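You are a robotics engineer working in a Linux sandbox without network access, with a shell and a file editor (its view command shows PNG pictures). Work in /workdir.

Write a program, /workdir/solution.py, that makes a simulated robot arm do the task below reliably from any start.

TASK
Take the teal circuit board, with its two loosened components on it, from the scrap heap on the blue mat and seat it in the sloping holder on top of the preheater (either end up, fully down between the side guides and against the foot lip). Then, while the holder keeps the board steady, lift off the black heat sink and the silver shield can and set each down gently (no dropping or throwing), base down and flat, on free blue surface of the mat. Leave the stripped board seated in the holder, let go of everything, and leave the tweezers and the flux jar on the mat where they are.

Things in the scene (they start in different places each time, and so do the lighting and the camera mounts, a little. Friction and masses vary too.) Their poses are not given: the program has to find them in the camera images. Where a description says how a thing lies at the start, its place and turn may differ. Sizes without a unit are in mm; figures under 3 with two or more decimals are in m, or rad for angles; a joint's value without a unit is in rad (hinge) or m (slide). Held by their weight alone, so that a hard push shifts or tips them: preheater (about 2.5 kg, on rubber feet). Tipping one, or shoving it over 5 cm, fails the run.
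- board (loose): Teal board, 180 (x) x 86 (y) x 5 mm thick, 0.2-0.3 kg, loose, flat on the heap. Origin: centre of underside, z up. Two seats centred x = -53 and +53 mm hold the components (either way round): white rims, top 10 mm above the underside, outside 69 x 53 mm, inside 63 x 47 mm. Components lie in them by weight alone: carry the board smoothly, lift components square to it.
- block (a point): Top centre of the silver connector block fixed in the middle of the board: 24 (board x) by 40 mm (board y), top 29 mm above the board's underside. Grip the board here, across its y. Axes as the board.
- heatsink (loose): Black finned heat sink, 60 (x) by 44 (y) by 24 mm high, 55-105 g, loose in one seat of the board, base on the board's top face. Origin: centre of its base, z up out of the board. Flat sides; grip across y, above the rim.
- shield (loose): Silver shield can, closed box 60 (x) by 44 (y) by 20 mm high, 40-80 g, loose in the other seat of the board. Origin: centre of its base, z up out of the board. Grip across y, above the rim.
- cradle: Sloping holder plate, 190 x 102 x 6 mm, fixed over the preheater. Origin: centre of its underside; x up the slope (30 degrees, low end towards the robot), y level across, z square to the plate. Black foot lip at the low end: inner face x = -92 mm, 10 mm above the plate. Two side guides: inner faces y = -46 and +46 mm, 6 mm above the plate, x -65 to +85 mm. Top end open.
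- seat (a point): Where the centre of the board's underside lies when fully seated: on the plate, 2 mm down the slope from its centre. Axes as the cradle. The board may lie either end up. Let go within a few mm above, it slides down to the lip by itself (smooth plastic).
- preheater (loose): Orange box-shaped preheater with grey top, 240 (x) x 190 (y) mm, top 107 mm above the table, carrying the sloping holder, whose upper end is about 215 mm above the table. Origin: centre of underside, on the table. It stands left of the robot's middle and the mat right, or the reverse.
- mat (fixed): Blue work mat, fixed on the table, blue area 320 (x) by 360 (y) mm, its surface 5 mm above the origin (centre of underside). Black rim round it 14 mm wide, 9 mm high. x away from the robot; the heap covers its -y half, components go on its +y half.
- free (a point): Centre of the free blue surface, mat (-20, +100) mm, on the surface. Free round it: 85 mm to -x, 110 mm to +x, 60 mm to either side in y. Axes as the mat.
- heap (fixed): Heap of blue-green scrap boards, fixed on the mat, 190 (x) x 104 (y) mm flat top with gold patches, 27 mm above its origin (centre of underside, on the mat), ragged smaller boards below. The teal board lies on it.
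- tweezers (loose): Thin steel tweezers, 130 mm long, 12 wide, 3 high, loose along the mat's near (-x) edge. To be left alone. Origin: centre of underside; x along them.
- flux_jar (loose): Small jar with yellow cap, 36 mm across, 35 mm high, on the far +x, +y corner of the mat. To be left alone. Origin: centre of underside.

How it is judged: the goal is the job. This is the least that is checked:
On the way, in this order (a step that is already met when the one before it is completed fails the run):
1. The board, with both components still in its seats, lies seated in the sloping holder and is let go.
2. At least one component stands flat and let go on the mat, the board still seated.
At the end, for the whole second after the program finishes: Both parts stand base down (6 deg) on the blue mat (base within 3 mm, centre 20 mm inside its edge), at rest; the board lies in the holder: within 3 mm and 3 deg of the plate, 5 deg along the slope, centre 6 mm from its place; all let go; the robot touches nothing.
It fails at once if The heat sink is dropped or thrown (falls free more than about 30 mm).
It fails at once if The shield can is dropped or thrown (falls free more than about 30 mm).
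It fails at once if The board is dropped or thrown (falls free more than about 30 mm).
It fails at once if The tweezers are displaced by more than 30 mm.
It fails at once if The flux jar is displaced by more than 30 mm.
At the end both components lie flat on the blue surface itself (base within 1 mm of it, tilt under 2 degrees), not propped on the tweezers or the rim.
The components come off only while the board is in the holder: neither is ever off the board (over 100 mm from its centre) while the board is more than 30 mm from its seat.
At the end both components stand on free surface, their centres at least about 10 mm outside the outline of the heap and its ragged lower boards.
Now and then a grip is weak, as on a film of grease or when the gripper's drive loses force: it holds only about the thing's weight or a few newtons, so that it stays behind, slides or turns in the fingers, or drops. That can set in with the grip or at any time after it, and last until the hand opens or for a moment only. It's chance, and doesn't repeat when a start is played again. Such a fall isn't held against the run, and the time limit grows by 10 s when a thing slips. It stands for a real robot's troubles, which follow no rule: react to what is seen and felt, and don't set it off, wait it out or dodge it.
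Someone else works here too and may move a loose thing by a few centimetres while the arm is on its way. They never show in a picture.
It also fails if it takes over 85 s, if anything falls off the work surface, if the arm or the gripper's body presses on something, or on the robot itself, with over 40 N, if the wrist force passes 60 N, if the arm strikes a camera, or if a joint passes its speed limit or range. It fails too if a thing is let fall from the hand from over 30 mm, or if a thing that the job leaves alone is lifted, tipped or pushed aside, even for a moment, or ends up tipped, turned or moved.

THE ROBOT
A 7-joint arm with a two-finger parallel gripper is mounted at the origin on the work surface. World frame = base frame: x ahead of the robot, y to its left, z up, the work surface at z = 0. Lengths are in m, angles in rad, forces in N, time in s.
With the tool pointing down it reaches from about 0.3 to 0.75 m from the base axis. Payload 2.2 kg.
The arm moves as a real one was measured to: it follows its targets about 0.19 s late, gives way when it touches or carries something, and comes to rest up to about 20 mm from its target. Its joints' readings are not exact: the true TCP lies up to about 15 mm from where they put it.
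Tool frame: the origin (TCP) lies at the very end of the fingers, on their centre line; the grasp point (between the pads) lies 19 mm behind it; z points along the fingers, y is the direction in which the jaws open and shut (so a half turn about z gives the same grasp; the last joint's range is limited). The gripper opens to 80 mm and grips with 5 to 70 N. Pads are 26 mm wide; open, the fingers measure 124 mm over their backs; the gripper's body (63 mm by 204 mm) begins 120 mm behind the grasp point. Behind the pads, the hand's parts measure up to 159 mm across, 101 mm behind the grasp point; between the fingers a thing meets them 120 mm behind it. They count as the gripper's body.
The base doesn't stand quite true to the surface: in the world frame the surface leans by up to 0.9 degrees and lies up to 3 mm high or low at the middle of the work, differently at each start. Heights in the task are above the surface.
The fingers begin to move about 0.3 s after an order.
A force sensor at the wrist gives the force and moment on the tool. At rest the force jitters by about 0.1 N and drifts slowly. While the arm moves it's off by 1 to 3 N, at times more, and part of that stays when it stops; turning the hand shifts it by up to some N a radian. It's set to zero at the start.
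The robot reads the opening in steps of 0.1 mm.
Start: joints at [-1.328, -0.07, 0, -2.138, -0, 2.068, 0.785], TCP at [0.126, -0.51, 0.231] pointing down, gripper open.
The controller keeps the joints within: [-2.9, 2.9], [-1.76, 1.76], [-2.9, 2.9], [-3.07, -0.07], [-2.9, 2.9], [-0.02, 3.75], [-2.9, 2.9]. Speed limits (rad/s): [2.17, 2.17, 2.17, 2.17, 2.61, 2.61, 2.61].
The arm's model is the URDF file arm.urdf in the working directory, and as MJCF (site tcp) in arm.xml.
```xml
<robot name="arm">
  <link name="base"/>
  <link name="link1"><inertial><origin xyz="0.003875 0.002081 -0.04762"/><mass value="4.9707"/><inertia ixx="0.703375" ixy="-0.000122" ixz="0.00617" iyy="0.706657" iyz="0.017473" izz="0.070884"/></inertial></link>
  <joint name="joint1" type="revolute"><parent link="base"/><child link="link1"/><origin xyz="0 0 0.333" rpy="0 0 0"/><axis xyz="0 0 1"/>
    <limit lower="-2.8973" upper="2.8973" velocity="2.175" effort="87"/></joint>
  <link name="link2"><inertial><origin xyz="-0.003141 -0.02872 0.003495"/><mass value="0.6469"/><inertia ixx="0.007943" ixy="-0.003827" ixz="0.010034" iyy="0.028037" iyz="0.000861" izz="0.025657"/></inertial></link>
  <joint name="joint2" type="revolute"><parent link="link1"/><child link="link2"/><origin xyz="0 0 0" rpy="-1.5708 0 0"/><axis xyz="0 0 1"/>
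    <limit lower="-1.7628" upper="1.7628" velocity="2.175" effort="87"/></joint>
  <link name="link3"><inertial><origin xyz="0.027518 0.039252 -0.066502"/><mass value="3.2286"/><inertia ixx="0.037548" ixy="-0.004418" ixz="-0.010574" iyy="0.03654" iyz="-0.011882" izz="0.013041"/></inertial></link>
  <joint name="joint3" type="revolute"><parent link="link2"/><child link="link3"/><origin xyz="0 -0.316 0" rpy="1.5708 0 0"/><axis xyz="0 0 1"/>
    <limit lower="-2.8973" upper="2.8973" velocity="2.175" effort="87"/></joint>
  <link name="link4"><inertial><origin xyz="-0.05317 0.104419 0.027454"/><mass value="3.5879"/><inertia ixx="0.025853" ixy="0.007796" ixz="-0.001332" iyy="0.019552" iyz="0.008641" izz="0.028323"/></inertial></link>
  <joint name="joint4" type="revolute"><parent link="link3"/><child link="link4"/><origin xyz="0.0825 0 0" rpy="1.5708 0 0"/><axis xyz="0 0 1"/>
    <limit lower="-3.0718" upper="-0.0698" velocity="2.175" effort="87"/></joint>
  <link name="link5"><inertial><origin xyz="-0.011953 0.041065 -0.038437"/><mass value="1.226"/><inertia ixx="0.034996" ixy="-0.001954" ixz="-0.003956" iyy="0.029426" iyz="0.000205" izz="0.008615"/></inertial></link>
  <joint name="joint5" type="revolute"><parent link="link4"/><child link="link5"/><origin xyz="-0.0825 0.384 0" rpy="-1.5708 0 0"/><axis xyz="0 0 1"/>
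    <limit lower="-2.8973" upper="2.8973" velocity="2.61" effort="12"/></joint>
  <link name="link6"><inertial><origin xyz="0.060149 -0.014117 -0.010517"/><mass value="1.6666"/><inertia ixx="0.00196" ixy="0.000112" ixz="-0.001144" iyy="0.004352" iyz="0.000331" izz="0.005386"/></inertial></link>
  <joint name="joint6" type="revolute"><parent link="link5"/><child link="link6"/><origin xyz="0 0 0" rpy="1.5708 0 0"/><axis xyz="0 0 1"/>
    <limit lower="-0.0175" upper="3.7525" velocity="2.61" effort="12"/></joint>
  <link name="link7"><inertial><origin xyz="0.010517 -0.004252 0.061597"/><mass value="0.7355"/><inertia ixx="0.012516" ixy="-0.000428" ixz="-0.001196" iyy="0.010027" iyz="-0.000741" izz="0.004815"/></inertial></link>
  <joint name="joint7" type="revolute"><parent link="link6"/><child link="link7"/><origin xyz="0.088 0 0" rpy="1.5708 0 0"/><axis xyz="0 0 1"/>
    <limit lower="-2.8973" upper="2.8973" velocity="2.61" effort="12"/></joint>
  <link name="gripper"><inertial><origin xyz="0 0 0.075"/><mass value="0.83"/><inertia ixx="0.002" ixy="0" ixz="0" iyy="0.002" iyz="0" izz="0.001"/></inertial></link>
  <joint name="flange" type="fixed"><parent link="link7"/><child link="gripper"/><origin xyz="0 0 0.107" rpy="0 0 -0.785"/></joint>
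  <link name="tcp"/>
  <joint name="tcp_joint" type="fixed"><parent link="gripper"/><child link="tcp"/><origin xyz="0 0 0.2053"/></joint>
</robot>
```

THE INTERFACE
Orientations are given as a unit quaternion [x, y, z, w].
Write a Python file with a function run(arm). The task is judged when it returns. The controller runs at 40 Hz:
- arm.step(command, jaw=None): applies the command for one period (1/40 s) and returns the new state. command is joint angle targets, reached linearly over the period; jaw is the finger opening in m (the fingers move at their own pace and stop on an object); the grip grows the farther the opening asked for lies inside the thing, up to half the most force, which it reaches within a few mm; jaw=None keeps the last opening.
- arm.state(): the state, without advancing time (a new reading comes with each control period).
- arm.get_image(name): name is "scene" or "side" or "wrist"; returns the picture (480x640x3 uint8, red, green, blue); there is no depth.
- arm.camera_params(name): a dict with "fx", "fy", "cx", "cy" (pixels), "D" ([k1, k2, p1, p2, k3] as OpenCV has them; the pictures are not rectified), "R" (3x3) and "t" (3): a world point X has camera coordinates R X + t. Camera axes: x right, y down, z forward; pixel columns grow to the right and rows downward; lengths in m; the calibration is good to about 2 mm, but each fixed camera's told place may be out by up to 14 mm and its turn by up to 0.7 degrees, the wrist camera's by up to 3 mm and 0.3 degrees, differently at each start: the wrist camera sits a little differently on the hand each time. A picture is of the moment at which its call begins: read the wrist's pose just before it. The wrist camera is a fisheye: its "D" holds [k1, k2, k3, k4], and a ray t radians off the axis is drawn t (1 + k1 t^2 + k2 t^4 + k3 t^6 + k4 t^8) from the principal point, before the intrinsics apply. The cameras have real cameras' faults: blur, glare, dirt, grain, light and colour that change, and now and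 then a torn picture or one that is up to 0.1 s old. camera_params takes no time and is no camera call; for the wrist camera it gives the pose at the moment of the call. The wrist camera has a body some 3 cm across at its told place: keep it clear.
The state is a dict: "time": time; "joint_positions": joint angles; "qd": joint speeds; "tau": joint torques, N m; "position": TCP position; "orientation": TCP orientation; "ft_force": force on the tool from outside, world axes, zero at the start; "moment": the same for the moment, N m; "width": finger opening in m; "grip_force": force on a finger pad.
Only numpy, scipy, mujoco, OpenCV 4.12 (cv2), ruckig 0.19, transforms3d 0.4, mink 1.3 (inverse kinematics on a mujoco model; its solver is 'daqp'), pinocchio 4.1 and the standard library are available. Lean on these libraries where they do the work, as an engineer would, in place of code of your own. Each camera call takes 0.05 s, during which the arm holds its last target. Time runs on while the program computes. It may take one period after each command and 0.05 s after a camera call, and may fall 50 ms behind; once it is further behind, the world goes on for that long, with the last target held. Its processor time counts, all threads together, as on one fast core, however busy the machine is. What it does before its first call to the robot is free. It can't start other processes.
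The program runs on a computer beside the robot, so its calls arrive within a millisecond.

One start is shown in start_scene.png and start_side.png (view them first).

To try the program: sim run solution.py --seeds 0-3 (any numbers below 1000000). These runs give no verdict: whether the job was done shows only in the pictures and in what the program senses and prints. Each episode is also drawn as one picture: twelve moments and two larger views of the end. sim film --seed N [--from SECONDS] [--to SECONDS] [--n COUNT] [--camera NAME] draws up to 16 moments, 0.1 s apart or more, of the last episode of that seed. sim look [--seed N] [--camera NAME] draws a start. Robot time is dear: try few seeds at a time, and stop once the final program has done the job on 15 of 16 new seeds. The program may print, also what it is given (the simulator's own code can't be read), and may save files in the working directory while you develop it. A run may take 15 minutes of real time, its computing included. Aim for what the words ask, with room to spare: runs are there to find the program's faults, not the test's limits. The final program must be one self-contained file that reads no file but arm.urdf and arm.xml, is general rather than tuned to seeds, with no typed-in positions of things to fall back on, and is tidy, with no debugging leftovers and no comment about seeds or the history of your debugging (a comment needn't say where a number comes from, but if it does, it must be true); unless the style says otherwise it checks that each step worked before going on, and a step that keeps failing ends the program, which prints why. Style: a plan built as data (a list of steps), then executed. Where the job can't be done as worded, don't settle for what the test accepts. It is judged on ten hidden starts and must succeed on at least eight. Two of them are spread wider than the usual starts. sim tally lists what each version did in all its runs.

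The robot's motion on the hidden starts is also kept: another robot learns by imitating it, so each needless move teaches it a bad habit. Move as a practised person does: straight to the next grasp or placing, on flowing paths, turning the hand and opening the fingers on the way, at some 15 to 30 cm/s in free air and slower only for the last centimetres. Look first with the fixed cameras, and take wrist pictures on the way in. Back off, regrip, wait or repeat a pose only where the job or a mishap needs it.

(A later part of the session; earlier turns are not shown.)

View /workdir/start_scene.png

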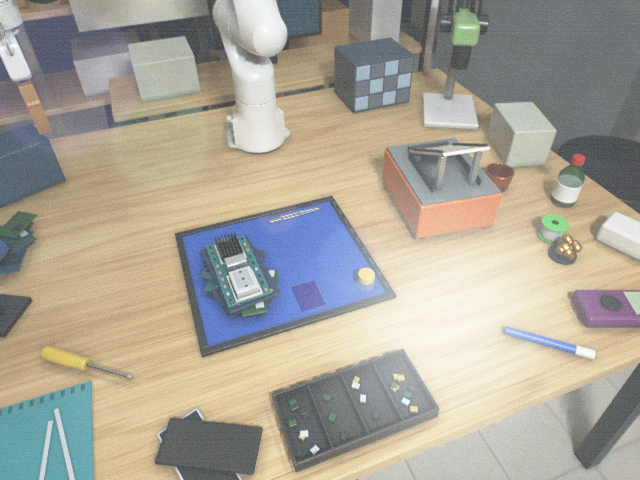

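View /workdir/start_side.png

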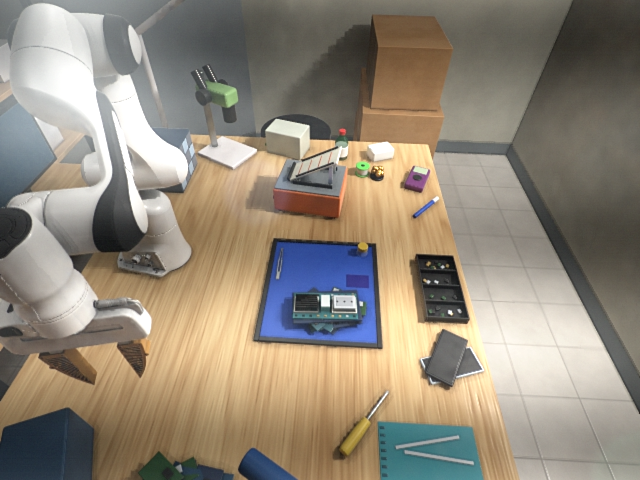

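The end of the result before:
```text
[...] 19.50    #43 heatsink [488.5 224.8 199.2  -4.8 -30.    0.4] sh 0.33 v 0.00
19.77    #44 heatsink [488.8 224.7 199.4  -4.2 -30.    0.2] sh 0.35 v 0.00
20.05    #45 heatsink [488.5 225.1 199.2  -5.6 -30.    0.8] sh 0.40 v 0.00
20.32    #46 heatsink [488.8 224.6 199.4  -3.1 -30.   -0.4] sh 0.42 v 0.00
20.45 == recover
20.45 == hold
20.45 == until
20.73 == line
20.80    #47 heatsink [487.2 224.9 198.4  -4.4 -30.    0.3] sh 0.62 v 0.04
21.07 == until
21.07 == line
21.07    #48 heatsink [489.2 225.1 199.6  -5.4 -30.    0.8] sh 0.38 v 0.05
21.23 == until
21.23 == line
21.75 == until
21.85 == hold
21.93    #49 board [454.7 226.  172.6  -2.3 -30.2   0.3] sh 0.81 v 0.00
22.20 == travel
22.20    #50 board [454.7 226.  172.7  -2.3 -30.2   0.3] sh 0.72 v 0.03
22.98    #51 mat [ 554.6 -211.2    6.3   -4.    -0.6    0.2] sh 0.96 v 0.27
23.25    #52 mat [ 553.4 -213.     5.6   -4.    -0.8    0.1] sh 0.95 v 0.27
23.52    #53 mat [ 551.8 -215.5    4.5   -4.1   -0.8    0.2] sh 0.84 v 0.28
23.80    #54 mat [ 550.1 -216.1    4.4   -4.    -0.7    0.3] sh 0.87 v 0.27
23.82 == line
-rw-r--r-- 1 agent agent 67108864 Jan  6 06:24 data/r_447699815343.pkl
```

```bash
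cd /workdir && export OMP_NUM_THREADS=1; cat dev/t11.py; cat > dev/rescue.py <<'P'
from util import *
u=pickle._Unpickler(open('/workdir/data/r_447699815343.pkl','rb'))
try: u.load()
except Exception as e: print(type(e))
steps=[v for v in u.memo.values() if isinstance(v,dict) and 'ref' in v]
pics=[v for v in u.memo.values() if isinstance(v,tuple) and len(v)==2 and isinstance(v[0],float) and isinstance(v[1],tuple)]
pickle.dump(dict(steps=steps,pics=pics,fits=[],ev=[]),open('/workdir/data/run14.pkl','wb'))
print([(i,round(t,2)) for i,(t,a) in enumerate(pics)])
P
python dev/rescue.py; rm data/r_4*
```

```text
from util import *
import solution as S
def mk(L,i,name):
    pic=Picture(*L['pics'][i][1]);f=min([f for f in L['fits']],key=lambda f:abs(f['pic']-i));j=Job();h=j.hand
    h.state=dict(time=0,position=pic.hand[:3,3],orientation=Rotation.from_matrix((pic.hand@FLIP)[:3,:3]).as_quat());h.speed=h.travelled=0;h.picture=lambda c:pic
    j.riding=dict(f['riding']);j.tracks={k:Track(v) for k,v in f['scene'].items() if k not in j.riding};j.tracks[name]=Track(pic.hand@shift(20,30));j.origin=pic.hand@shift(90,90);return j
for sd,i,n in[(900,12,'board'),(900,13,'board'),(900,14,'board'),(3,38,'heatsink'),(3,39,'heatsink'),(900,-1,'shield'),(900,-2,'heatsink'),(2,-2,'heatsink'),(3,-2,'heatsink'),(2,-1,'shield'),(3,-1,'shield')]:
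    L=pickle.load(open(f'/workdir/data/run{sd}.pkl','rb'));i%=len(L['pics']);j=mk(L,i,n);t=time.perf_counter();of=j.refine;R=[]
    def rf(p,poses,name,*a):
        r=of(p,poses,name,*a)
        if name==n: R.append((round(r[1],2),round(j.vision.scan([p],j.loaded({**poses,name:r[0]}),name,grid(),3)[1],2),show(r[0])[:2].round().tolist()))
        return r
    j.refine=rf
    print(sd,i,n,j.find(n),show(j.where(n)),j.done,'%.2f'%(time.perf_counter()-t),[(float(a),float(b),c) for a,b,c in R])
<class 'EOFError'>
[(0, 0.05), (1, 0.1), (2, 2.98), (3, 3.25), (4, 3.52), (5, 3.8), (6, 4.08), (7, 4.35), (8, 5.22), (9, 5.5), (10, 5.78), (11, 6.05), (12, 6.33), (13, 6.6), (14, 6.88), (15, 7.14), (16, 7.42), (17, 7.69), (18, 7.97), (19, 8.22), (20, 8.49), (21, 8.77), (22, 9.04), (23, 9.32), (24, 9.84), (25, 10.12), (26, 10.39), (27, 10.67), (28, 11.42), (29, 11.69), (30, 12.62), (31, 12.89), (32, 13.17), (33, 13.44), (34, 13.72), (35, 15.42), (36, 18.01), (37, 18.65), (38, 18.93), (39, 19.2), (40, 19.48), (41, 19.75), (42, 20.02), (43, 20.3), (44, 20.57), (45, 20.85), (46, 21.12), (47, 21.4), (48, 21.68), (49, 22.02), (50, 22.3), (51, 22.57), (52, 22.85), (53, 23.12), (54, 23.4), (55, 23.68), (56, 23.95), (57, 24.23), (58, 24.62), (59, 24.9), (60, 25.18), (61, 25.45), (62, 25.73), (63, 26.0), (64, 26.27), (65, 26.55), (66, 26.82), (67, 27.23), (68, 27.5), (69, 27.77), (70, 28.05)]
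```

```bash
cd /workdir && export OMP_NUM_THREADS=1; cat > dev/t12.py <<'P'
from util import *
import solution as S
def job(L,i,name,lost_t):
    j=Job();h=j.hand;h.speed=h.travelled=0
    fixed=iter([Picture(*L['pics'][k][1]) for k in(0,1)]);h.picture=lambda c:next(fixed);j.survey()
    pic=Picture(*L['pics'][i][1]);h.picture=lambda c:pic
    h.state=dict(time=0,position=pic.hand[:3,3],orientation=Rotation.from_matrix((pic.hand@FLIP)[:3,:3]).as_quat())
    if name!='board':
        j.tracks['board']=Track(j.where('holder')@SLOPE);j.seat_of=j.riding.pop(name)
    s=min(L['steps'],key=lambda s:abs(s['time']-lost_t));j.tracks[name]=Track(handT(s));j.origin=j.where('board')@(j.seat_of if name!='board' else np.eye(4))
    return j,pic
ims=[]
for sd,i,n,t in[(14,35,'heatsink',13.9),(14,36,'heatsink',13.9),(15,34,'heatsink',13.4),(15,35,'heatsink',13.4),(13,55,'shield',23.1),(12,29,'heatsink',11.4),(12,30,'heatsink',11.4)]:
    L=pickle.load(open(f'/workdir/data/run{sd}.pkl','rb'));j,pic=job(L,i,n,t);of=j.refine;R=[]
    def rf(p,poses,name,*a):
        r=of(p,poses,name,*a)
        if name==n: R.append((round(float(r[1]),2),round(float(j.vision.scan([p],j.loaded({**poses,name:r[0]}),name,grid(),3)[1]),2),show(r[0])[:2].round().tolist(),p.sample(p.project(apply(r[0],np.array([[0,0,.022]])))[None],9).ravel().round().tolist()))
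        return r
    j.refine=rf
    ok=j.find(n);print(sd,i,n,ok,show(j.where(n)),sorted(R,key=lambda r:-r[0]-r[1])[:6])
    ims.append(overlay(j.vision,pic,j.scene(),[n,'mat'],2,(640,480)))
montage(ims,3)
P
python dev/t12.py
```

View /workdir/pics/o.png

```text
14 35 heatsink False [489.7 318.  147.1   5.7  -3.8  -0.4] [(0.38, 0.65, [577.0, 319.0], [67.0, 65.0, 117.0]), (0.54, 0.37, [505.0, 240.0], [31.0, 30.0, 31.0]), (0.37, 0.53, [612.0, 322.0], [72.0, 76.0, 131.0]), (0.28, 0.59, [508.0, 247.0], [30.0, 31.0, 41.0]), (0.29, 0.49, [494.0, 236.0], [32.0, 30.0, 31.0]), (0.16, 0.59, [495.0, 445.0], [50.0, 70.0, 133.0])]
14 36 heatsink True [576.4 317.6  11.4   8.2  -0.6  -0.3] [(0.4, 0.82, [576.0, 318.0], [70.0, 68.0, 124.0]), (0.28, 0.67, [604.0, 319.0], [69.0, 73.0, 135.0]), (0.42, 0.49, [507.0, 238.0], [42.0, 43.0, 47.0]), (0.26, 0.64, [511.0, 253.0], [43.0, 44.0, 48.0]), (0.17, 0.73, [480.0, 161.0], [67.0, 72.0, 94.0]), (0.24, 0.63, [543.0, 448.0], [65.0, 78.0, 132.0])]
15 34 heatsink False [500.9 152.6 249.8  -2.8 -24.5   0.1] [(0.0, 0.8, [489.0, -3.0], [113.0, 96.0, 90.0]), (0.0, 0.63, [503.0, 299.0], [44.0, 46.0, 52.0]), (0.04, 0.59, [422.0, 151.0], [55.0, 60.0, 70.0]), (0.0, 0.62, [501.0, 241.0], [113.0, 86.0, 57.0]), (0.06, 0.55, [504.0, 228.0], [111.0, 85.0, 57.0]), (0.0, 0.61, [429.0, -7.0], [99.0, 78.0, 62.0])]
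15 35 heatsink True [486.8 224.9 196.9  -2.1 -30.2  -0.6] [(0.67, 0.76, [487.0, 225.0], [25.0, 25.0, 30.0]), (0.25, 0.71, [487.0, 230.0], [27.0, 27.0, 32.0]), (0.07, 0.74, [494.0, -1.0], [136.0, 115.0, 105.0]), (0.07, 0.74, [494.0, -1.0], [136.0, 115.0, 105.0]), (0.13, 0.67, [495.0, 227.0], [25.0, 25.0, 30.0]), (0.1, 0.67, [423.0, 4.0], [134.0, 114.0, 102.0])]
13 55 shield False [506.2 298.6  31.   -1.3  -0.1   0.1] [(0.39, 0.56, [505.0, 326.0], [71.0, 71.0, 75.0]), (0.28, 0.64, [659.0, 410.0], [233.0, 202.0, 158.0]), (0.16, 0.6, [631.0, 411.0], [230.0, 198.0, 156.0]), (0.2, 0.49, [392.0, 324.0], [164.0, 146.0, 124.0]), (0.08, 0.61, [485.0, 400.0], [103.0, 79.0, 53.0]), (0.1, 0.58, [484.0, 403.0], [102.0, 78.0, 52.0])]
12 29 heatsink False [546.3 -99.5 169.2  -5.3 -21.2  -0.8] [(0.26, 0.64, [671.0, -171.0], [32.0, 33.0, 36.0]), (0.17, 0.71, [679.0, -216.0], [42.0, 44.0, 47.0]), (0.2, 0.65, [671.0, -173.0], [30.0, 31.0, 34.0]), (0.22, 0.61, [404.0, -271.0], [77.0, 66.0, 53.0]), (0.16, 0.64, [664.0, -199.0], [19.0, 31.0, 34.0]), (0.0, 0.75, [434.0, -84.0], [51.0, 42.0, 45.0])]
12 30 heatsink False [546.3 -99.5 169.2  -5.3 -21.2  -0.8] [(0.29, 0.69, [676.0, -174.0], [37.0, 37.0, 40.0]), (0.27, 0.68, [676.0, -174.0], [37.0, 38.0, 41.0]), (0.0, 0.93, [464.0, -100.0], [66.0, 51.0, 35.0]), (0.0, 0.92, [418.0, -89.0], [48.0, 40.0, 46.0]), (0.0, 0.87, [426.0, -100.0], [49.0, 38.0, 39.0]), (0.17, 0.68, [648.0, -200.0], [26.0, 41.0, 45.0])]
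```

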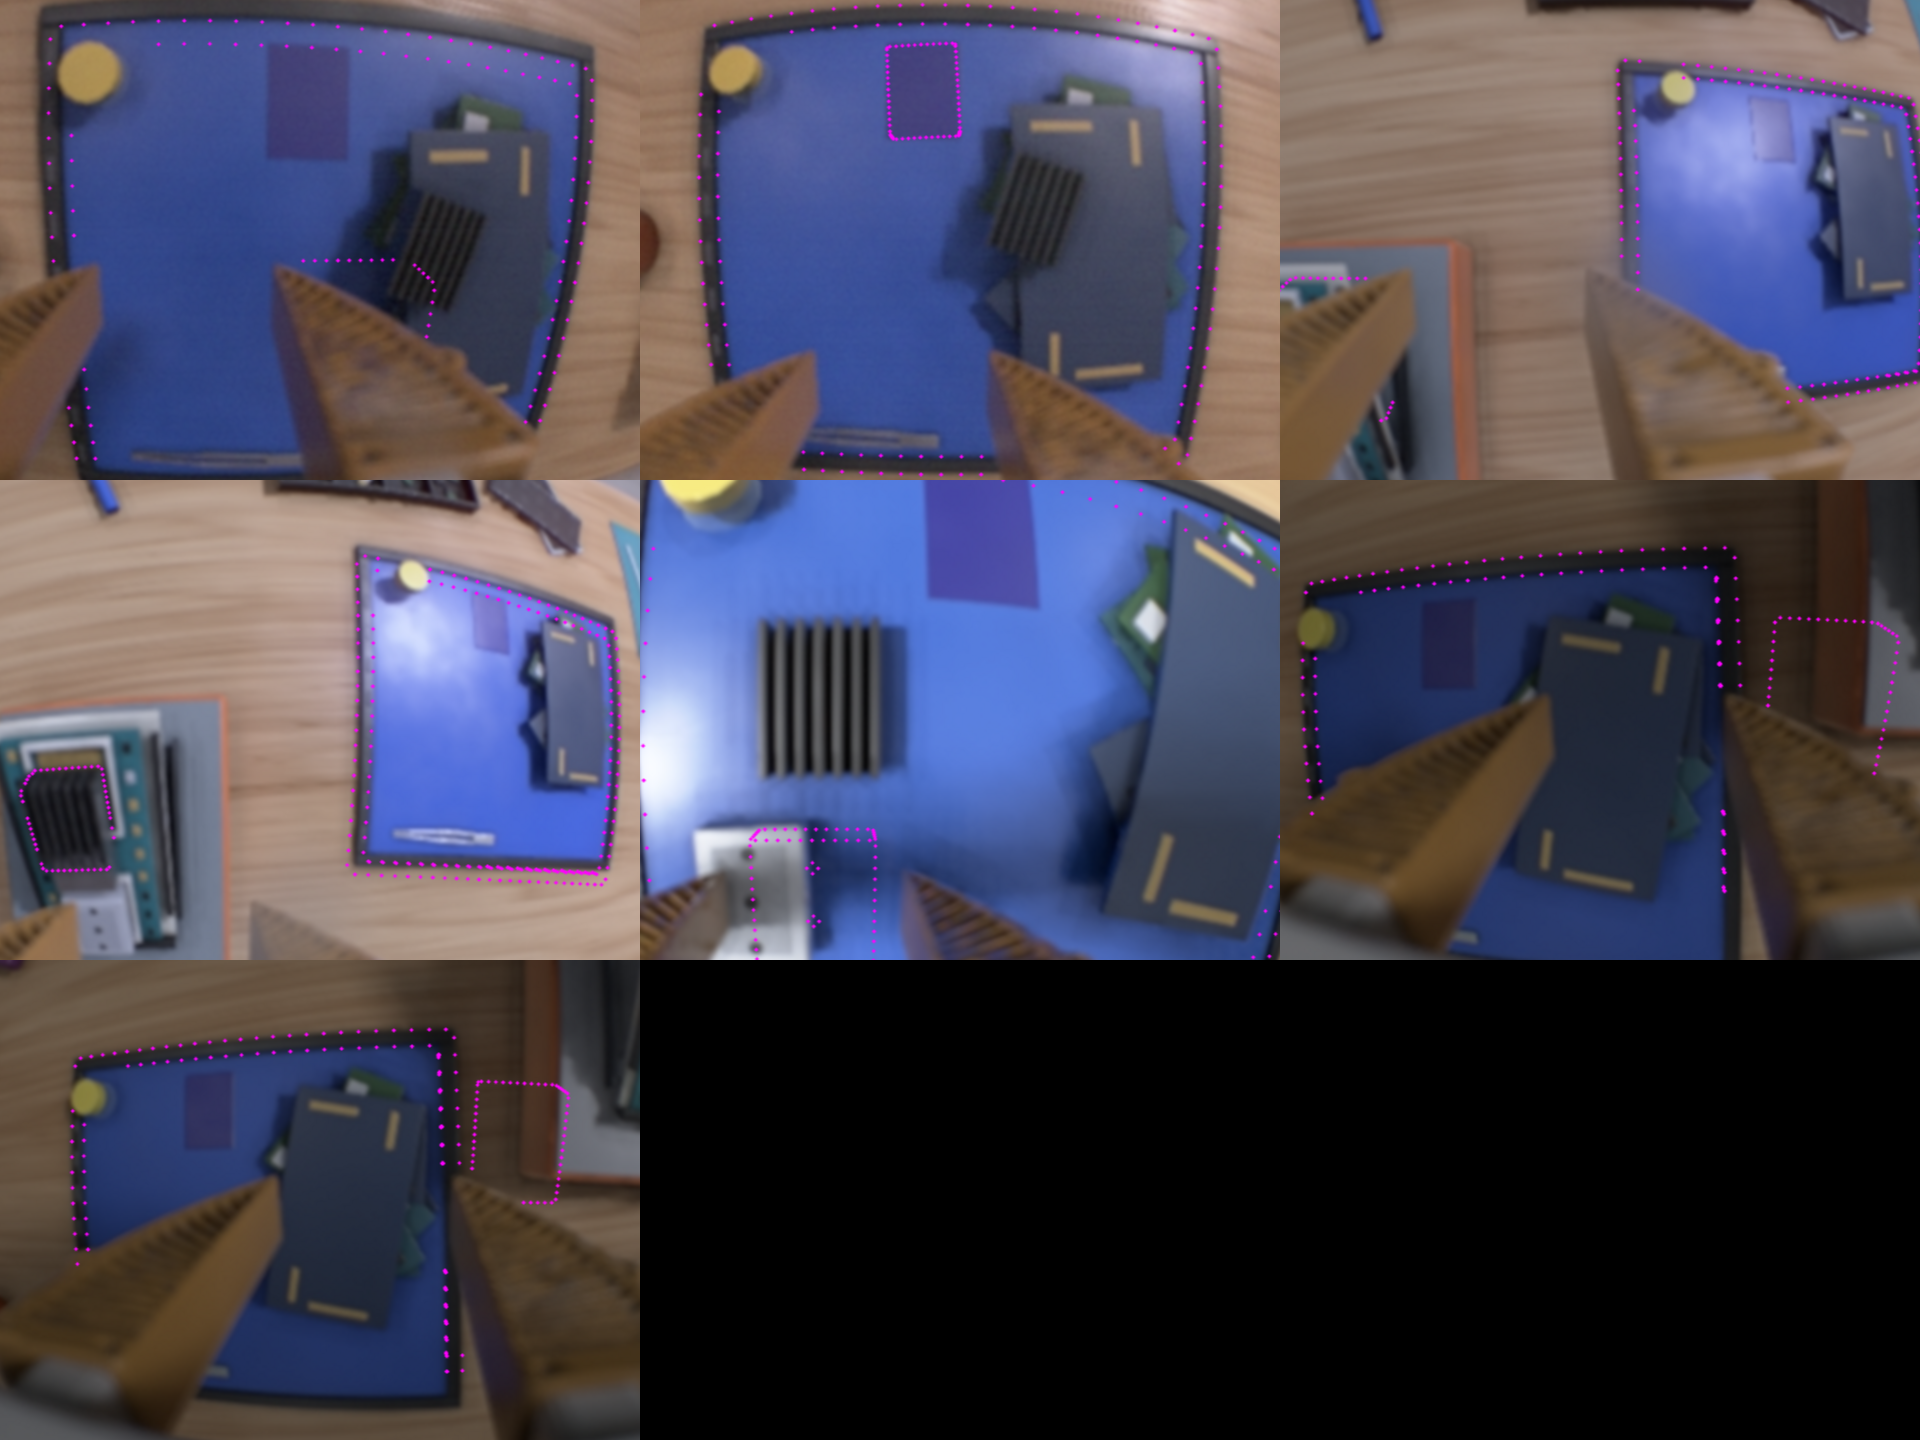

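```bash
cd /workdir && export OMP_NUM_THREADS=1; python - <<'P'
import sys,re;sys.path.insert(0,'/workdir/dev')
from ed import edit
edit(
("""            results.append((share + likeness - 0.5 * np.hypot(T[0, 3] - x, T[1, 3] - y), T))
        score, pose = max(results, key=lambda result: result[0])
        if score < 1.08:
            return False
""","""            score = share + likeness - 0.5 * np.hypot(T[0, 3] - x, T[1, 3] - y)
            if score > 1.08 if name == 'board' else score > 0.8 and share > MATCH and picture.grey(T @ shift(z=20)):
                results.append((score, T))
        if not results:
            return False
        _, pose = max(results, key=lambda result: result[0])
"""),
("""                         borderMode=cv2.BORDER_REPLICATE)

""","""                         borderMode=cv2.BORDER_REPLICATE)

    def grey(self, pose):
        \"\"\"Whether what shows at this place has no hue, like the two components.\"\"\"
        colour = self.sample(self.project(pose[None, None, :3, 3]), 9)
        return np.ptp(colour) < 0.2 * (colour.max() + DIM)

"""),
("""            return track.steady(hand, 4) and np.all(""","""            hidden = landmark != 'board'       # the fingers cover a component that lies by itself
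            return (hidden or track.steady(hand, 4)) and np.all("""),
("""            if not hand.until(lambda: track.recent(hand), 2, above(45), self.watch(landmark)):
                self.lost, self.origin, self.seat_of = landmark, track.pose, None
                raise Mishap(f'the {landmark} is not where it was expected')
""","""            if not hand.until(lambda: track.recent(hand), 2, above(45), self.watch(landmark)):
                raise missing()
"""),
("""        around = {other""","""        def missing():
            self.lost, self.origin, self.seat_of = landmark, track.pose, None
            return Mishap(f'the {landmark} is not where it was expected')

        around = {other"""),
("""        if not firm or abs(""","""        if name == landmark and hand.state['width'] < (kind.width - 10) * MM:
            raise missing()
        if not firm or abs("""),
)
P
python dev/t12.py | cut -c1-90; python dev/t11.py | cut -c1-100; sed -i 's/    fn=.*/&;L["pics"]=[p if i<64 else (p[0],(None,)+p[1][1:]) for i,p in enumerate(L["pics"])]/' dev/rec.py
```

```text
14 35 heatsink True [505.5 239.8  31.5 -12.4  -0.2  -0.1] [(0.38, 0.65, [577.0, 319.0], [6
14 36 heatsink True [506.9 237.6  10.4 -11.8  -1.   -0. ] [(0.4, 0.82, [576.0, 318.0], [70
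15 34 heatsink False [500.9 152.6 249.8  -2.8 -24.5   0.1] [(0.0, 0.8, [489.0, -3.0], [113
15 35 heatsink True [486.8 224.9 196.9  -2.1 -30.2  -0.6] [(0.67, 0.76, [487.0, 225.0], [2
13 55 shield True [504.6 325.7   7.1  -0.5   2.1   0.3] [(0.39, 0.56, [505.0, 326.0], [71.
12 29 heatsink False [546.3 -99.5 169.2  -5.3 -21.2  -0.8] [(0.26, 0.64, [671.0, -171.0], 
12 30 heatsink False [546.3 -99.5 169.2  -5.3 -21.2  -0.8] [(0.29, 0.69, [676.0, -174.0], 
900 12 board True [ 528.3 -300.9   41.4   13.3   -0.3   -0.6] set() 0.67 [(0.7, 0.7200000286102295, 
900 13 board True [ 528.2 -301.5   41.6   13.1    0.2   -0.2] set() 0.72 [(0.6, 0.699999988079071, [
900 14 board True [ 528.2 -301.8   42.9   13.1   -0.4    0.1] set() 0.75 [(0.64, 0.6800000071525574,
3 38 heatsink False [ 633.6 -187.9  283.8   -5.8  -30.6   -0.1] set() 0.48 [(0.0, 0.0399999991059303
3 39 heatsink False [ 635.3 -249.5  266.5   -6.   -31.6   -0.2] set() 0.40 [(0.0, 0.0, [659.0, -136.
900 59 shield True [487.5 -89.3  12.1  -4.5   0.3   0.5] {'shield'} 0.46 [(0.0, 0.0, [470.0, 73.0]),
900 58 heatsink True [559.9 -84.9   9.3  -4.6  -0.8  -0.1] {'heatsink'} 0.47 [(0.56, 0.8799999952316
2 57 heatsink True [569.5 -67.5   8.8  -3.6  -0.8   0. ] {'heatsink'} 0.48 [(0.0, 0.4900000095367431
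3 52 heatsink True [619.5 281.   12.1   2.   -1.6   0.3] {'heatsink'} 0.47 [(0.0, 0.4099999964237213
2 58 shield True [489.  -59.6   7.9  -3.6   0.3   0.2] {'shield'} 0.46 [(0.05, 0.6600000262260437, [
3 53 shield True [543.2 277.6  11.4   2.6  -0.4   0.4] {'shield'} 0.47 [(0.07, 0.6700000166893005, [
```

```bash
cd /workdir && export OMP_NUM_THREADS=1; python - <<'P'
import re,sys,ast,collections
sys.path.insert(0,'/workdir/dev')
from ed import edit
s=open('solution.py').read()
s=re.sub(r"^ +print\('(contact|seated|unseated|likeness|final)'.*\n","",s,flags=re.M)
open('solution.py','w').write(s)
edit(("""            if score > 1.08 if name == 'board' else score > 0.8 and share > MATCH and picture.grey(T @ shift(z=20)):
""","""            like_a_component = score > 0.8 and share > MATCH and picture.grey(T @ shift(z=20))
            if score > 1.08 if name == 'board' else like_a_component:
"""),
("""UNKNOWN, edges=False)],
}


SUPPORTS""","""UNKNOWN, edges=False)],
}
SUPPORTS"""),
("""        hand.free, self.pending = True, iter(())
        hand.until(lambda: self.held""","""        hand.free, self.pending = True, iter(())
        hand.until(lambda: self.held"""),
('''        """Moves the reference on by a period''','''        """Moves the reference on by a period'''),
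("""    def command(self):
""","""    def command(self):
        \"\"\"Sends joint targets for one period, and takes in the new readings.\"\"\"
"""),
("""    def count_components(self, picture):
""","""    def count_components(self, picture):
        \"\"\"Ends the job if the board looks more like itself with one of its components left out.\"\"\"
"""),
("""    def arrange(self, picture, poses):
""","""    def arrange(self, picture, poses):
        \"\"\"Puts the model's things and hand in place; things without a pose go out of sight.\"\"\"
"""),
("""    def refine(self, picture, poses, name, start, votes, sigma):
""","""    def refine(self, picture, poses, name, start, votes, sigma):
        \"\"\"Votes, then fits; returns the pose and the share of matching edges.\"\"\"
"""),
("""    def scene(self, hand=None):
""","""    def scene(self, hand=None):
        \"\"\"The world poses of all things, for the hand's present pose or the one given.\"\"\"
"""),
("""    def loaded(self, poses):
""","""    def loaded(self, poses):
        \"\"\"Adds the components that ride on the board.\"\"\"
"""),
("""    def release(self):
""","""    def release(self):
        \"\"\"Opens the fingers until they are clear of the held thing.\"\"\"
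"""),
("""    def change_hands(self, name, holder):
        \"\"\"Notes that a thing is now held (`holder` is its name) or no longer (None).\"\"\"
        pose = self.where(name)
        self.tracks[name] = Track(inv(self.hand.pose) @ pose if holder else pose)
        self.held, self.grip, self.slid, self.pending = holder, self.tracks[name].pose, False, iter(())
        self.hand.load = KINDS[name].weight if holder else 0.
""","""    def change_hands(self, name, held):
        \"\"\"Notes that a thing is now held, or no longer.\"\"\"
        pose = self.where(name)
        self.tracks[name] = Track(inv(self.hand.pose) @ pose if held else pose)
        self.held, self.hand.load = (name, KINDS[name].weight) if held else (None, 0.)
        self.grip, self.slid, self.pending = self.tracks[name].pose, False, iter(())
"""),
("self.change_hands(name, None)","self.change_hands(name, held=False)"),
("self.change_hands(self.held, None)","self.change_hands(self.held, held=False)"),
("self.change_hands(name, name)","self.change_hands(name, held=True)"),
("""        self.slid = self.stood_high = False
""","""        self.slid = False       # the board has slid or turned in the fingers
        self.stood_high = False     # the board has once come down too high in the holder
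"""),
("""        self.looked, self.pending = -np.inf, iter(())
""","""        self.looked, self.pending = -np.inf, iter(())       # time of the last picture; work left on it
"""),
("""        self.held = self.lost = None
""","""        self.held = self.lost = None        # the thing in the hand; a thing to be searched for
"""),
("""        self.riding = {part: shift(-1.3)""","""        # On the slope, the components slide to the low ends of their seats.
        self.riding = {part: shift(-1.3)"""),
)
s=open('solution.py').read()
t=ast.parse(s);c=collections.Counter(re.findall(r'[A-Za-z_]\w*',s))
print([n for n in {x.id for x in ast.walk(t) if isinstance(x,ast.Name)}|{x.name for x in ast.walk(t) if isinstance(x,(ast.FunctionDef,ast.ClassDef))} if c[n]==1])
print([(i+1,len(l)) for i,l in enumerate(s.split('\n')) if len(l)>118]); print(re.findall(r'print.*',s))
P
sim run solution.py --seeds 100-103
```

```text
['bool', 'filter', 'sorted', 'super']
[]
["print(f'{job.hand.time:.1f} s: {mishap}')", "print(f'Stopped: {reason}')", "print('Done: the board is seated and both components stand on the mat.')"]
seed 100: ran (22.22 s, 0.7 s of it while the program computed)
  peaks (forces smoothed over 0.04 s; joint_speed as a share of its limit): {'wrist_N': 8.94, 'joint_speed': 0.39}
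  printed:
    Done: the board is seated and both components stand on the mat.
seed 101: ran (24.21 s, 0.81 s of it while the program computed)
  peaks (forces smoothed over 0.04 s; joint_speed as a share of its limit): {'wrist_N': 8.1, 'joint_speed': 0.49}
  printed:
    Done: the board is seated and both components stand on the mat.
seed 102: ran (26.15 s, 0.82 s of it while the program computed)
  peaks (forces smoothed over 0.04 s; joint_speed as a share of its limit): {'wrist_N': 7.96, 'joint_speed': 0.51}; upsets: ['preheater was moved 26 mm at 7.5 s']
  printed:
    11.7 s: the grip gave way
    Done: the board is seated and both components stand on the mat.
seed 103: ran (25.26 s, 0.88 s of it while the program computed)
  peaks (forces smoothed over 0.04 s; joint_speed as a share of its limit): {'wrist_N': 7.93, 'joint_speed': 0.45}; upsets: ['preheater was moved 18 mm at 2.4 s']
  printed:
    Done: the board is seated and both components stand on the mat.
seed 100 drawn, picture: /workdir/pics/film_46_100.png
seed 101 drawn, picture: /workdir/pics/film_46_101.png
seed 102 drawn, picture: /workdir/pics/film_46_102.png
seed 103 drawn, picture: /workdir/pics/film_46_103.png
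4 run
```

```bash
cd /workdir && cat > dev/ends.py <<'P'
import sys,glob,cv2,numpy as np,os
r=[cv2.imread(max(glob.glob(f'/workdir/pics/film_*_{s}.png'),key=os.path.getmtime))[675:] for s in sys.argv[1:]]
cv2.imwrite('/workdir/pics/ends.png',np.vstack(r))
P
python dev/ends.py 100 101 102 103; sim film --seed 102 --from 7.5 --to 15 --n 16 --camera side
```

View /workdir/pics/ends.png

```text
picture: /workdir/pics/part_1_102.png
```

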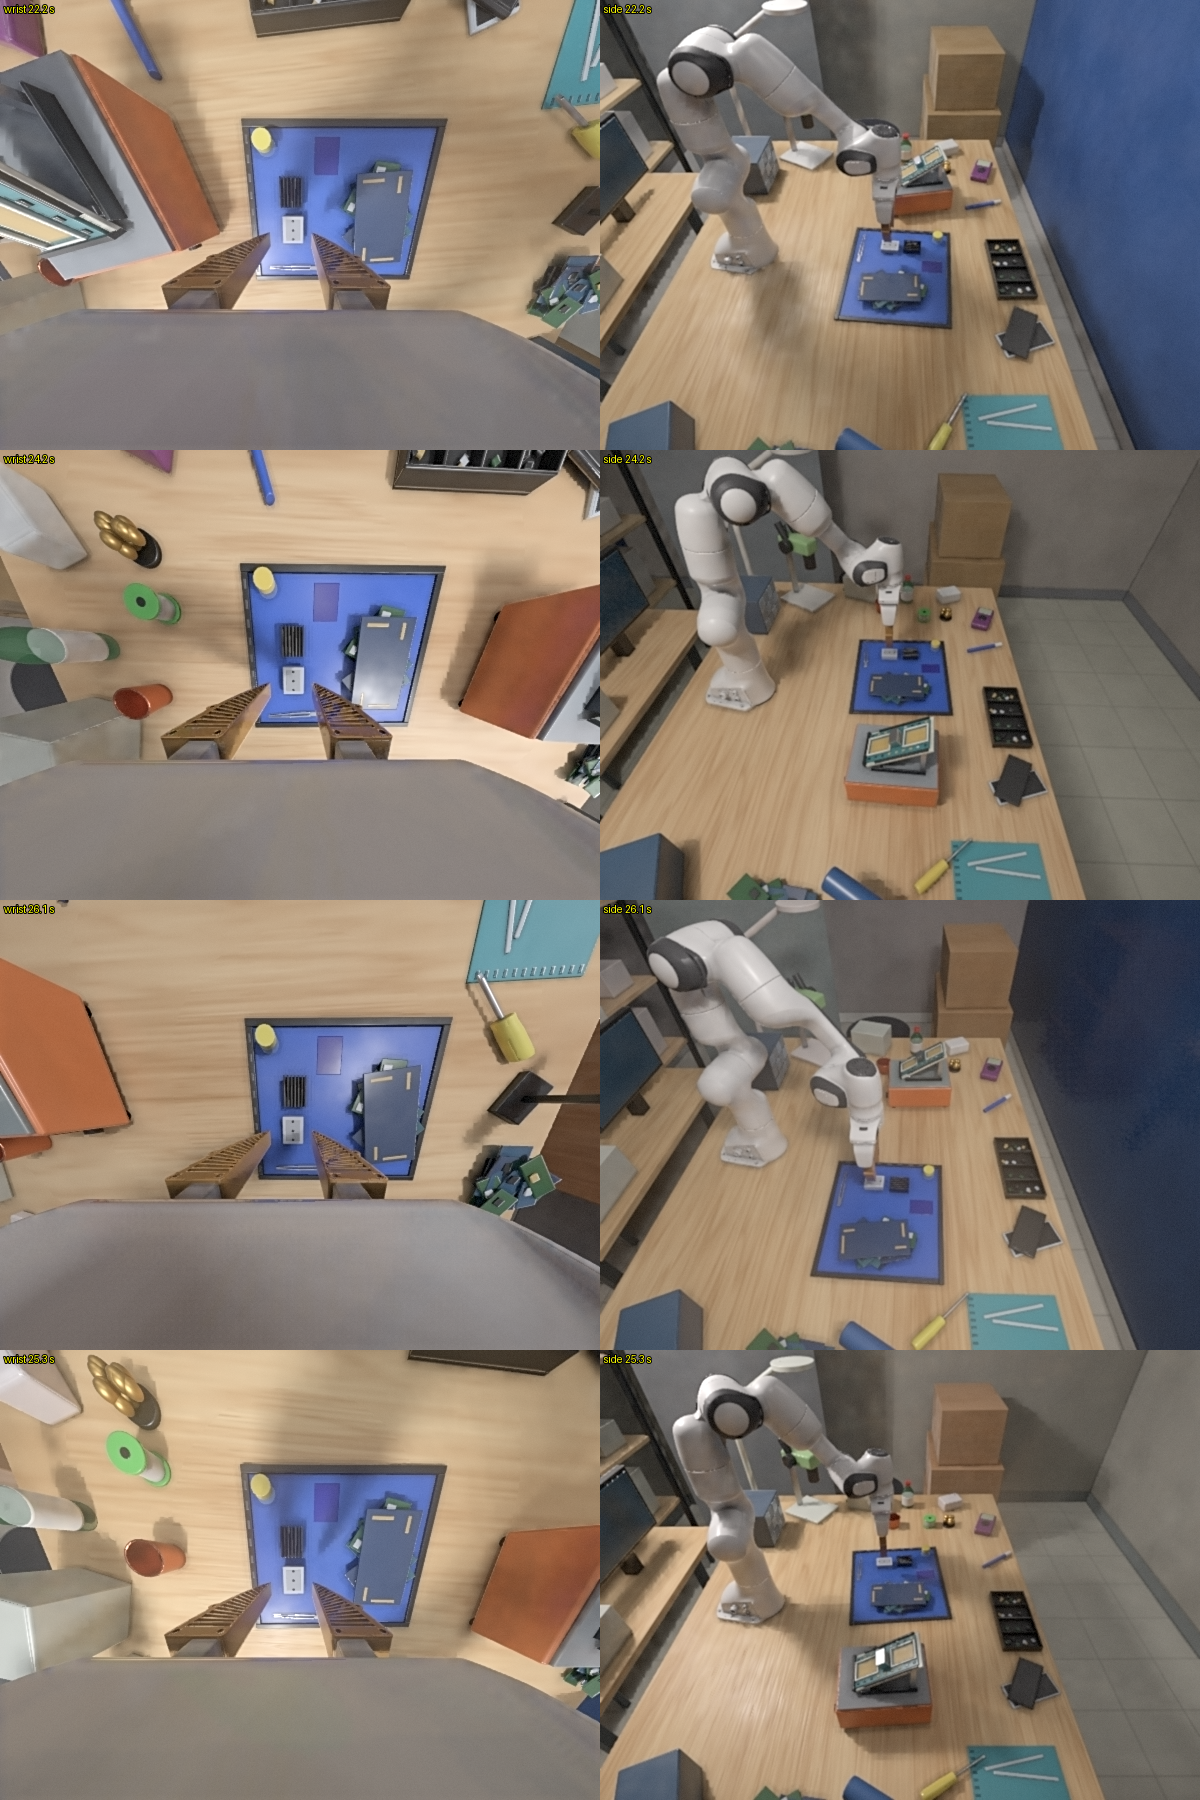

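```bash
cd /workdir && sim run solution.py --seeds 104-107 | grep -v drawn; python dev/ends.py 104 105 106 107
```

View /workdir/pics/ends.png

```text
seed 104: ran (23.01 s, 0.83 s of it while the program computed)
  peaks (forces smoothed over 0.04 s; joint_speed as a share of its limit): {'wrist_N': 7.88, 'joint_speed': 0.52}
  printed:
    Done: the board is seated and both components stand on the mat.
seed 105: ran (23.82 s, 0.8 s of it while the program computed)
  peaks (forces smoothed over 0.04 s; joint_speed as a share of its limit): {'wrist_N': 8.7, 'joint_speed': 0.49}; upsets: ['preheater was moved 29 mm at 7.4 s']
  printed:
    Done: the board is seated and both components stand on the mat.
seed 106: ran (24.18 s, 0.88 s of it while the program computed)
  peaks (forces smoothed over 0.04 s; joint_speed as a share of its limit): {'wrist_N': 9.43, 'joint_speed': 0.43}
  printed:
    Done: the board is seated and both components stand on the mat.
seed 107: ran (23.71 s, 0.86 s of it while the program computed)
  peaks (forces smoothed over 0.04 s; joint_speed as a share of its limit): {'wrist_N': 10.61, 'joint_speed': 0.36}
  printed:
    Done: the board is seated and both components stand on the mat.
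4 run
```

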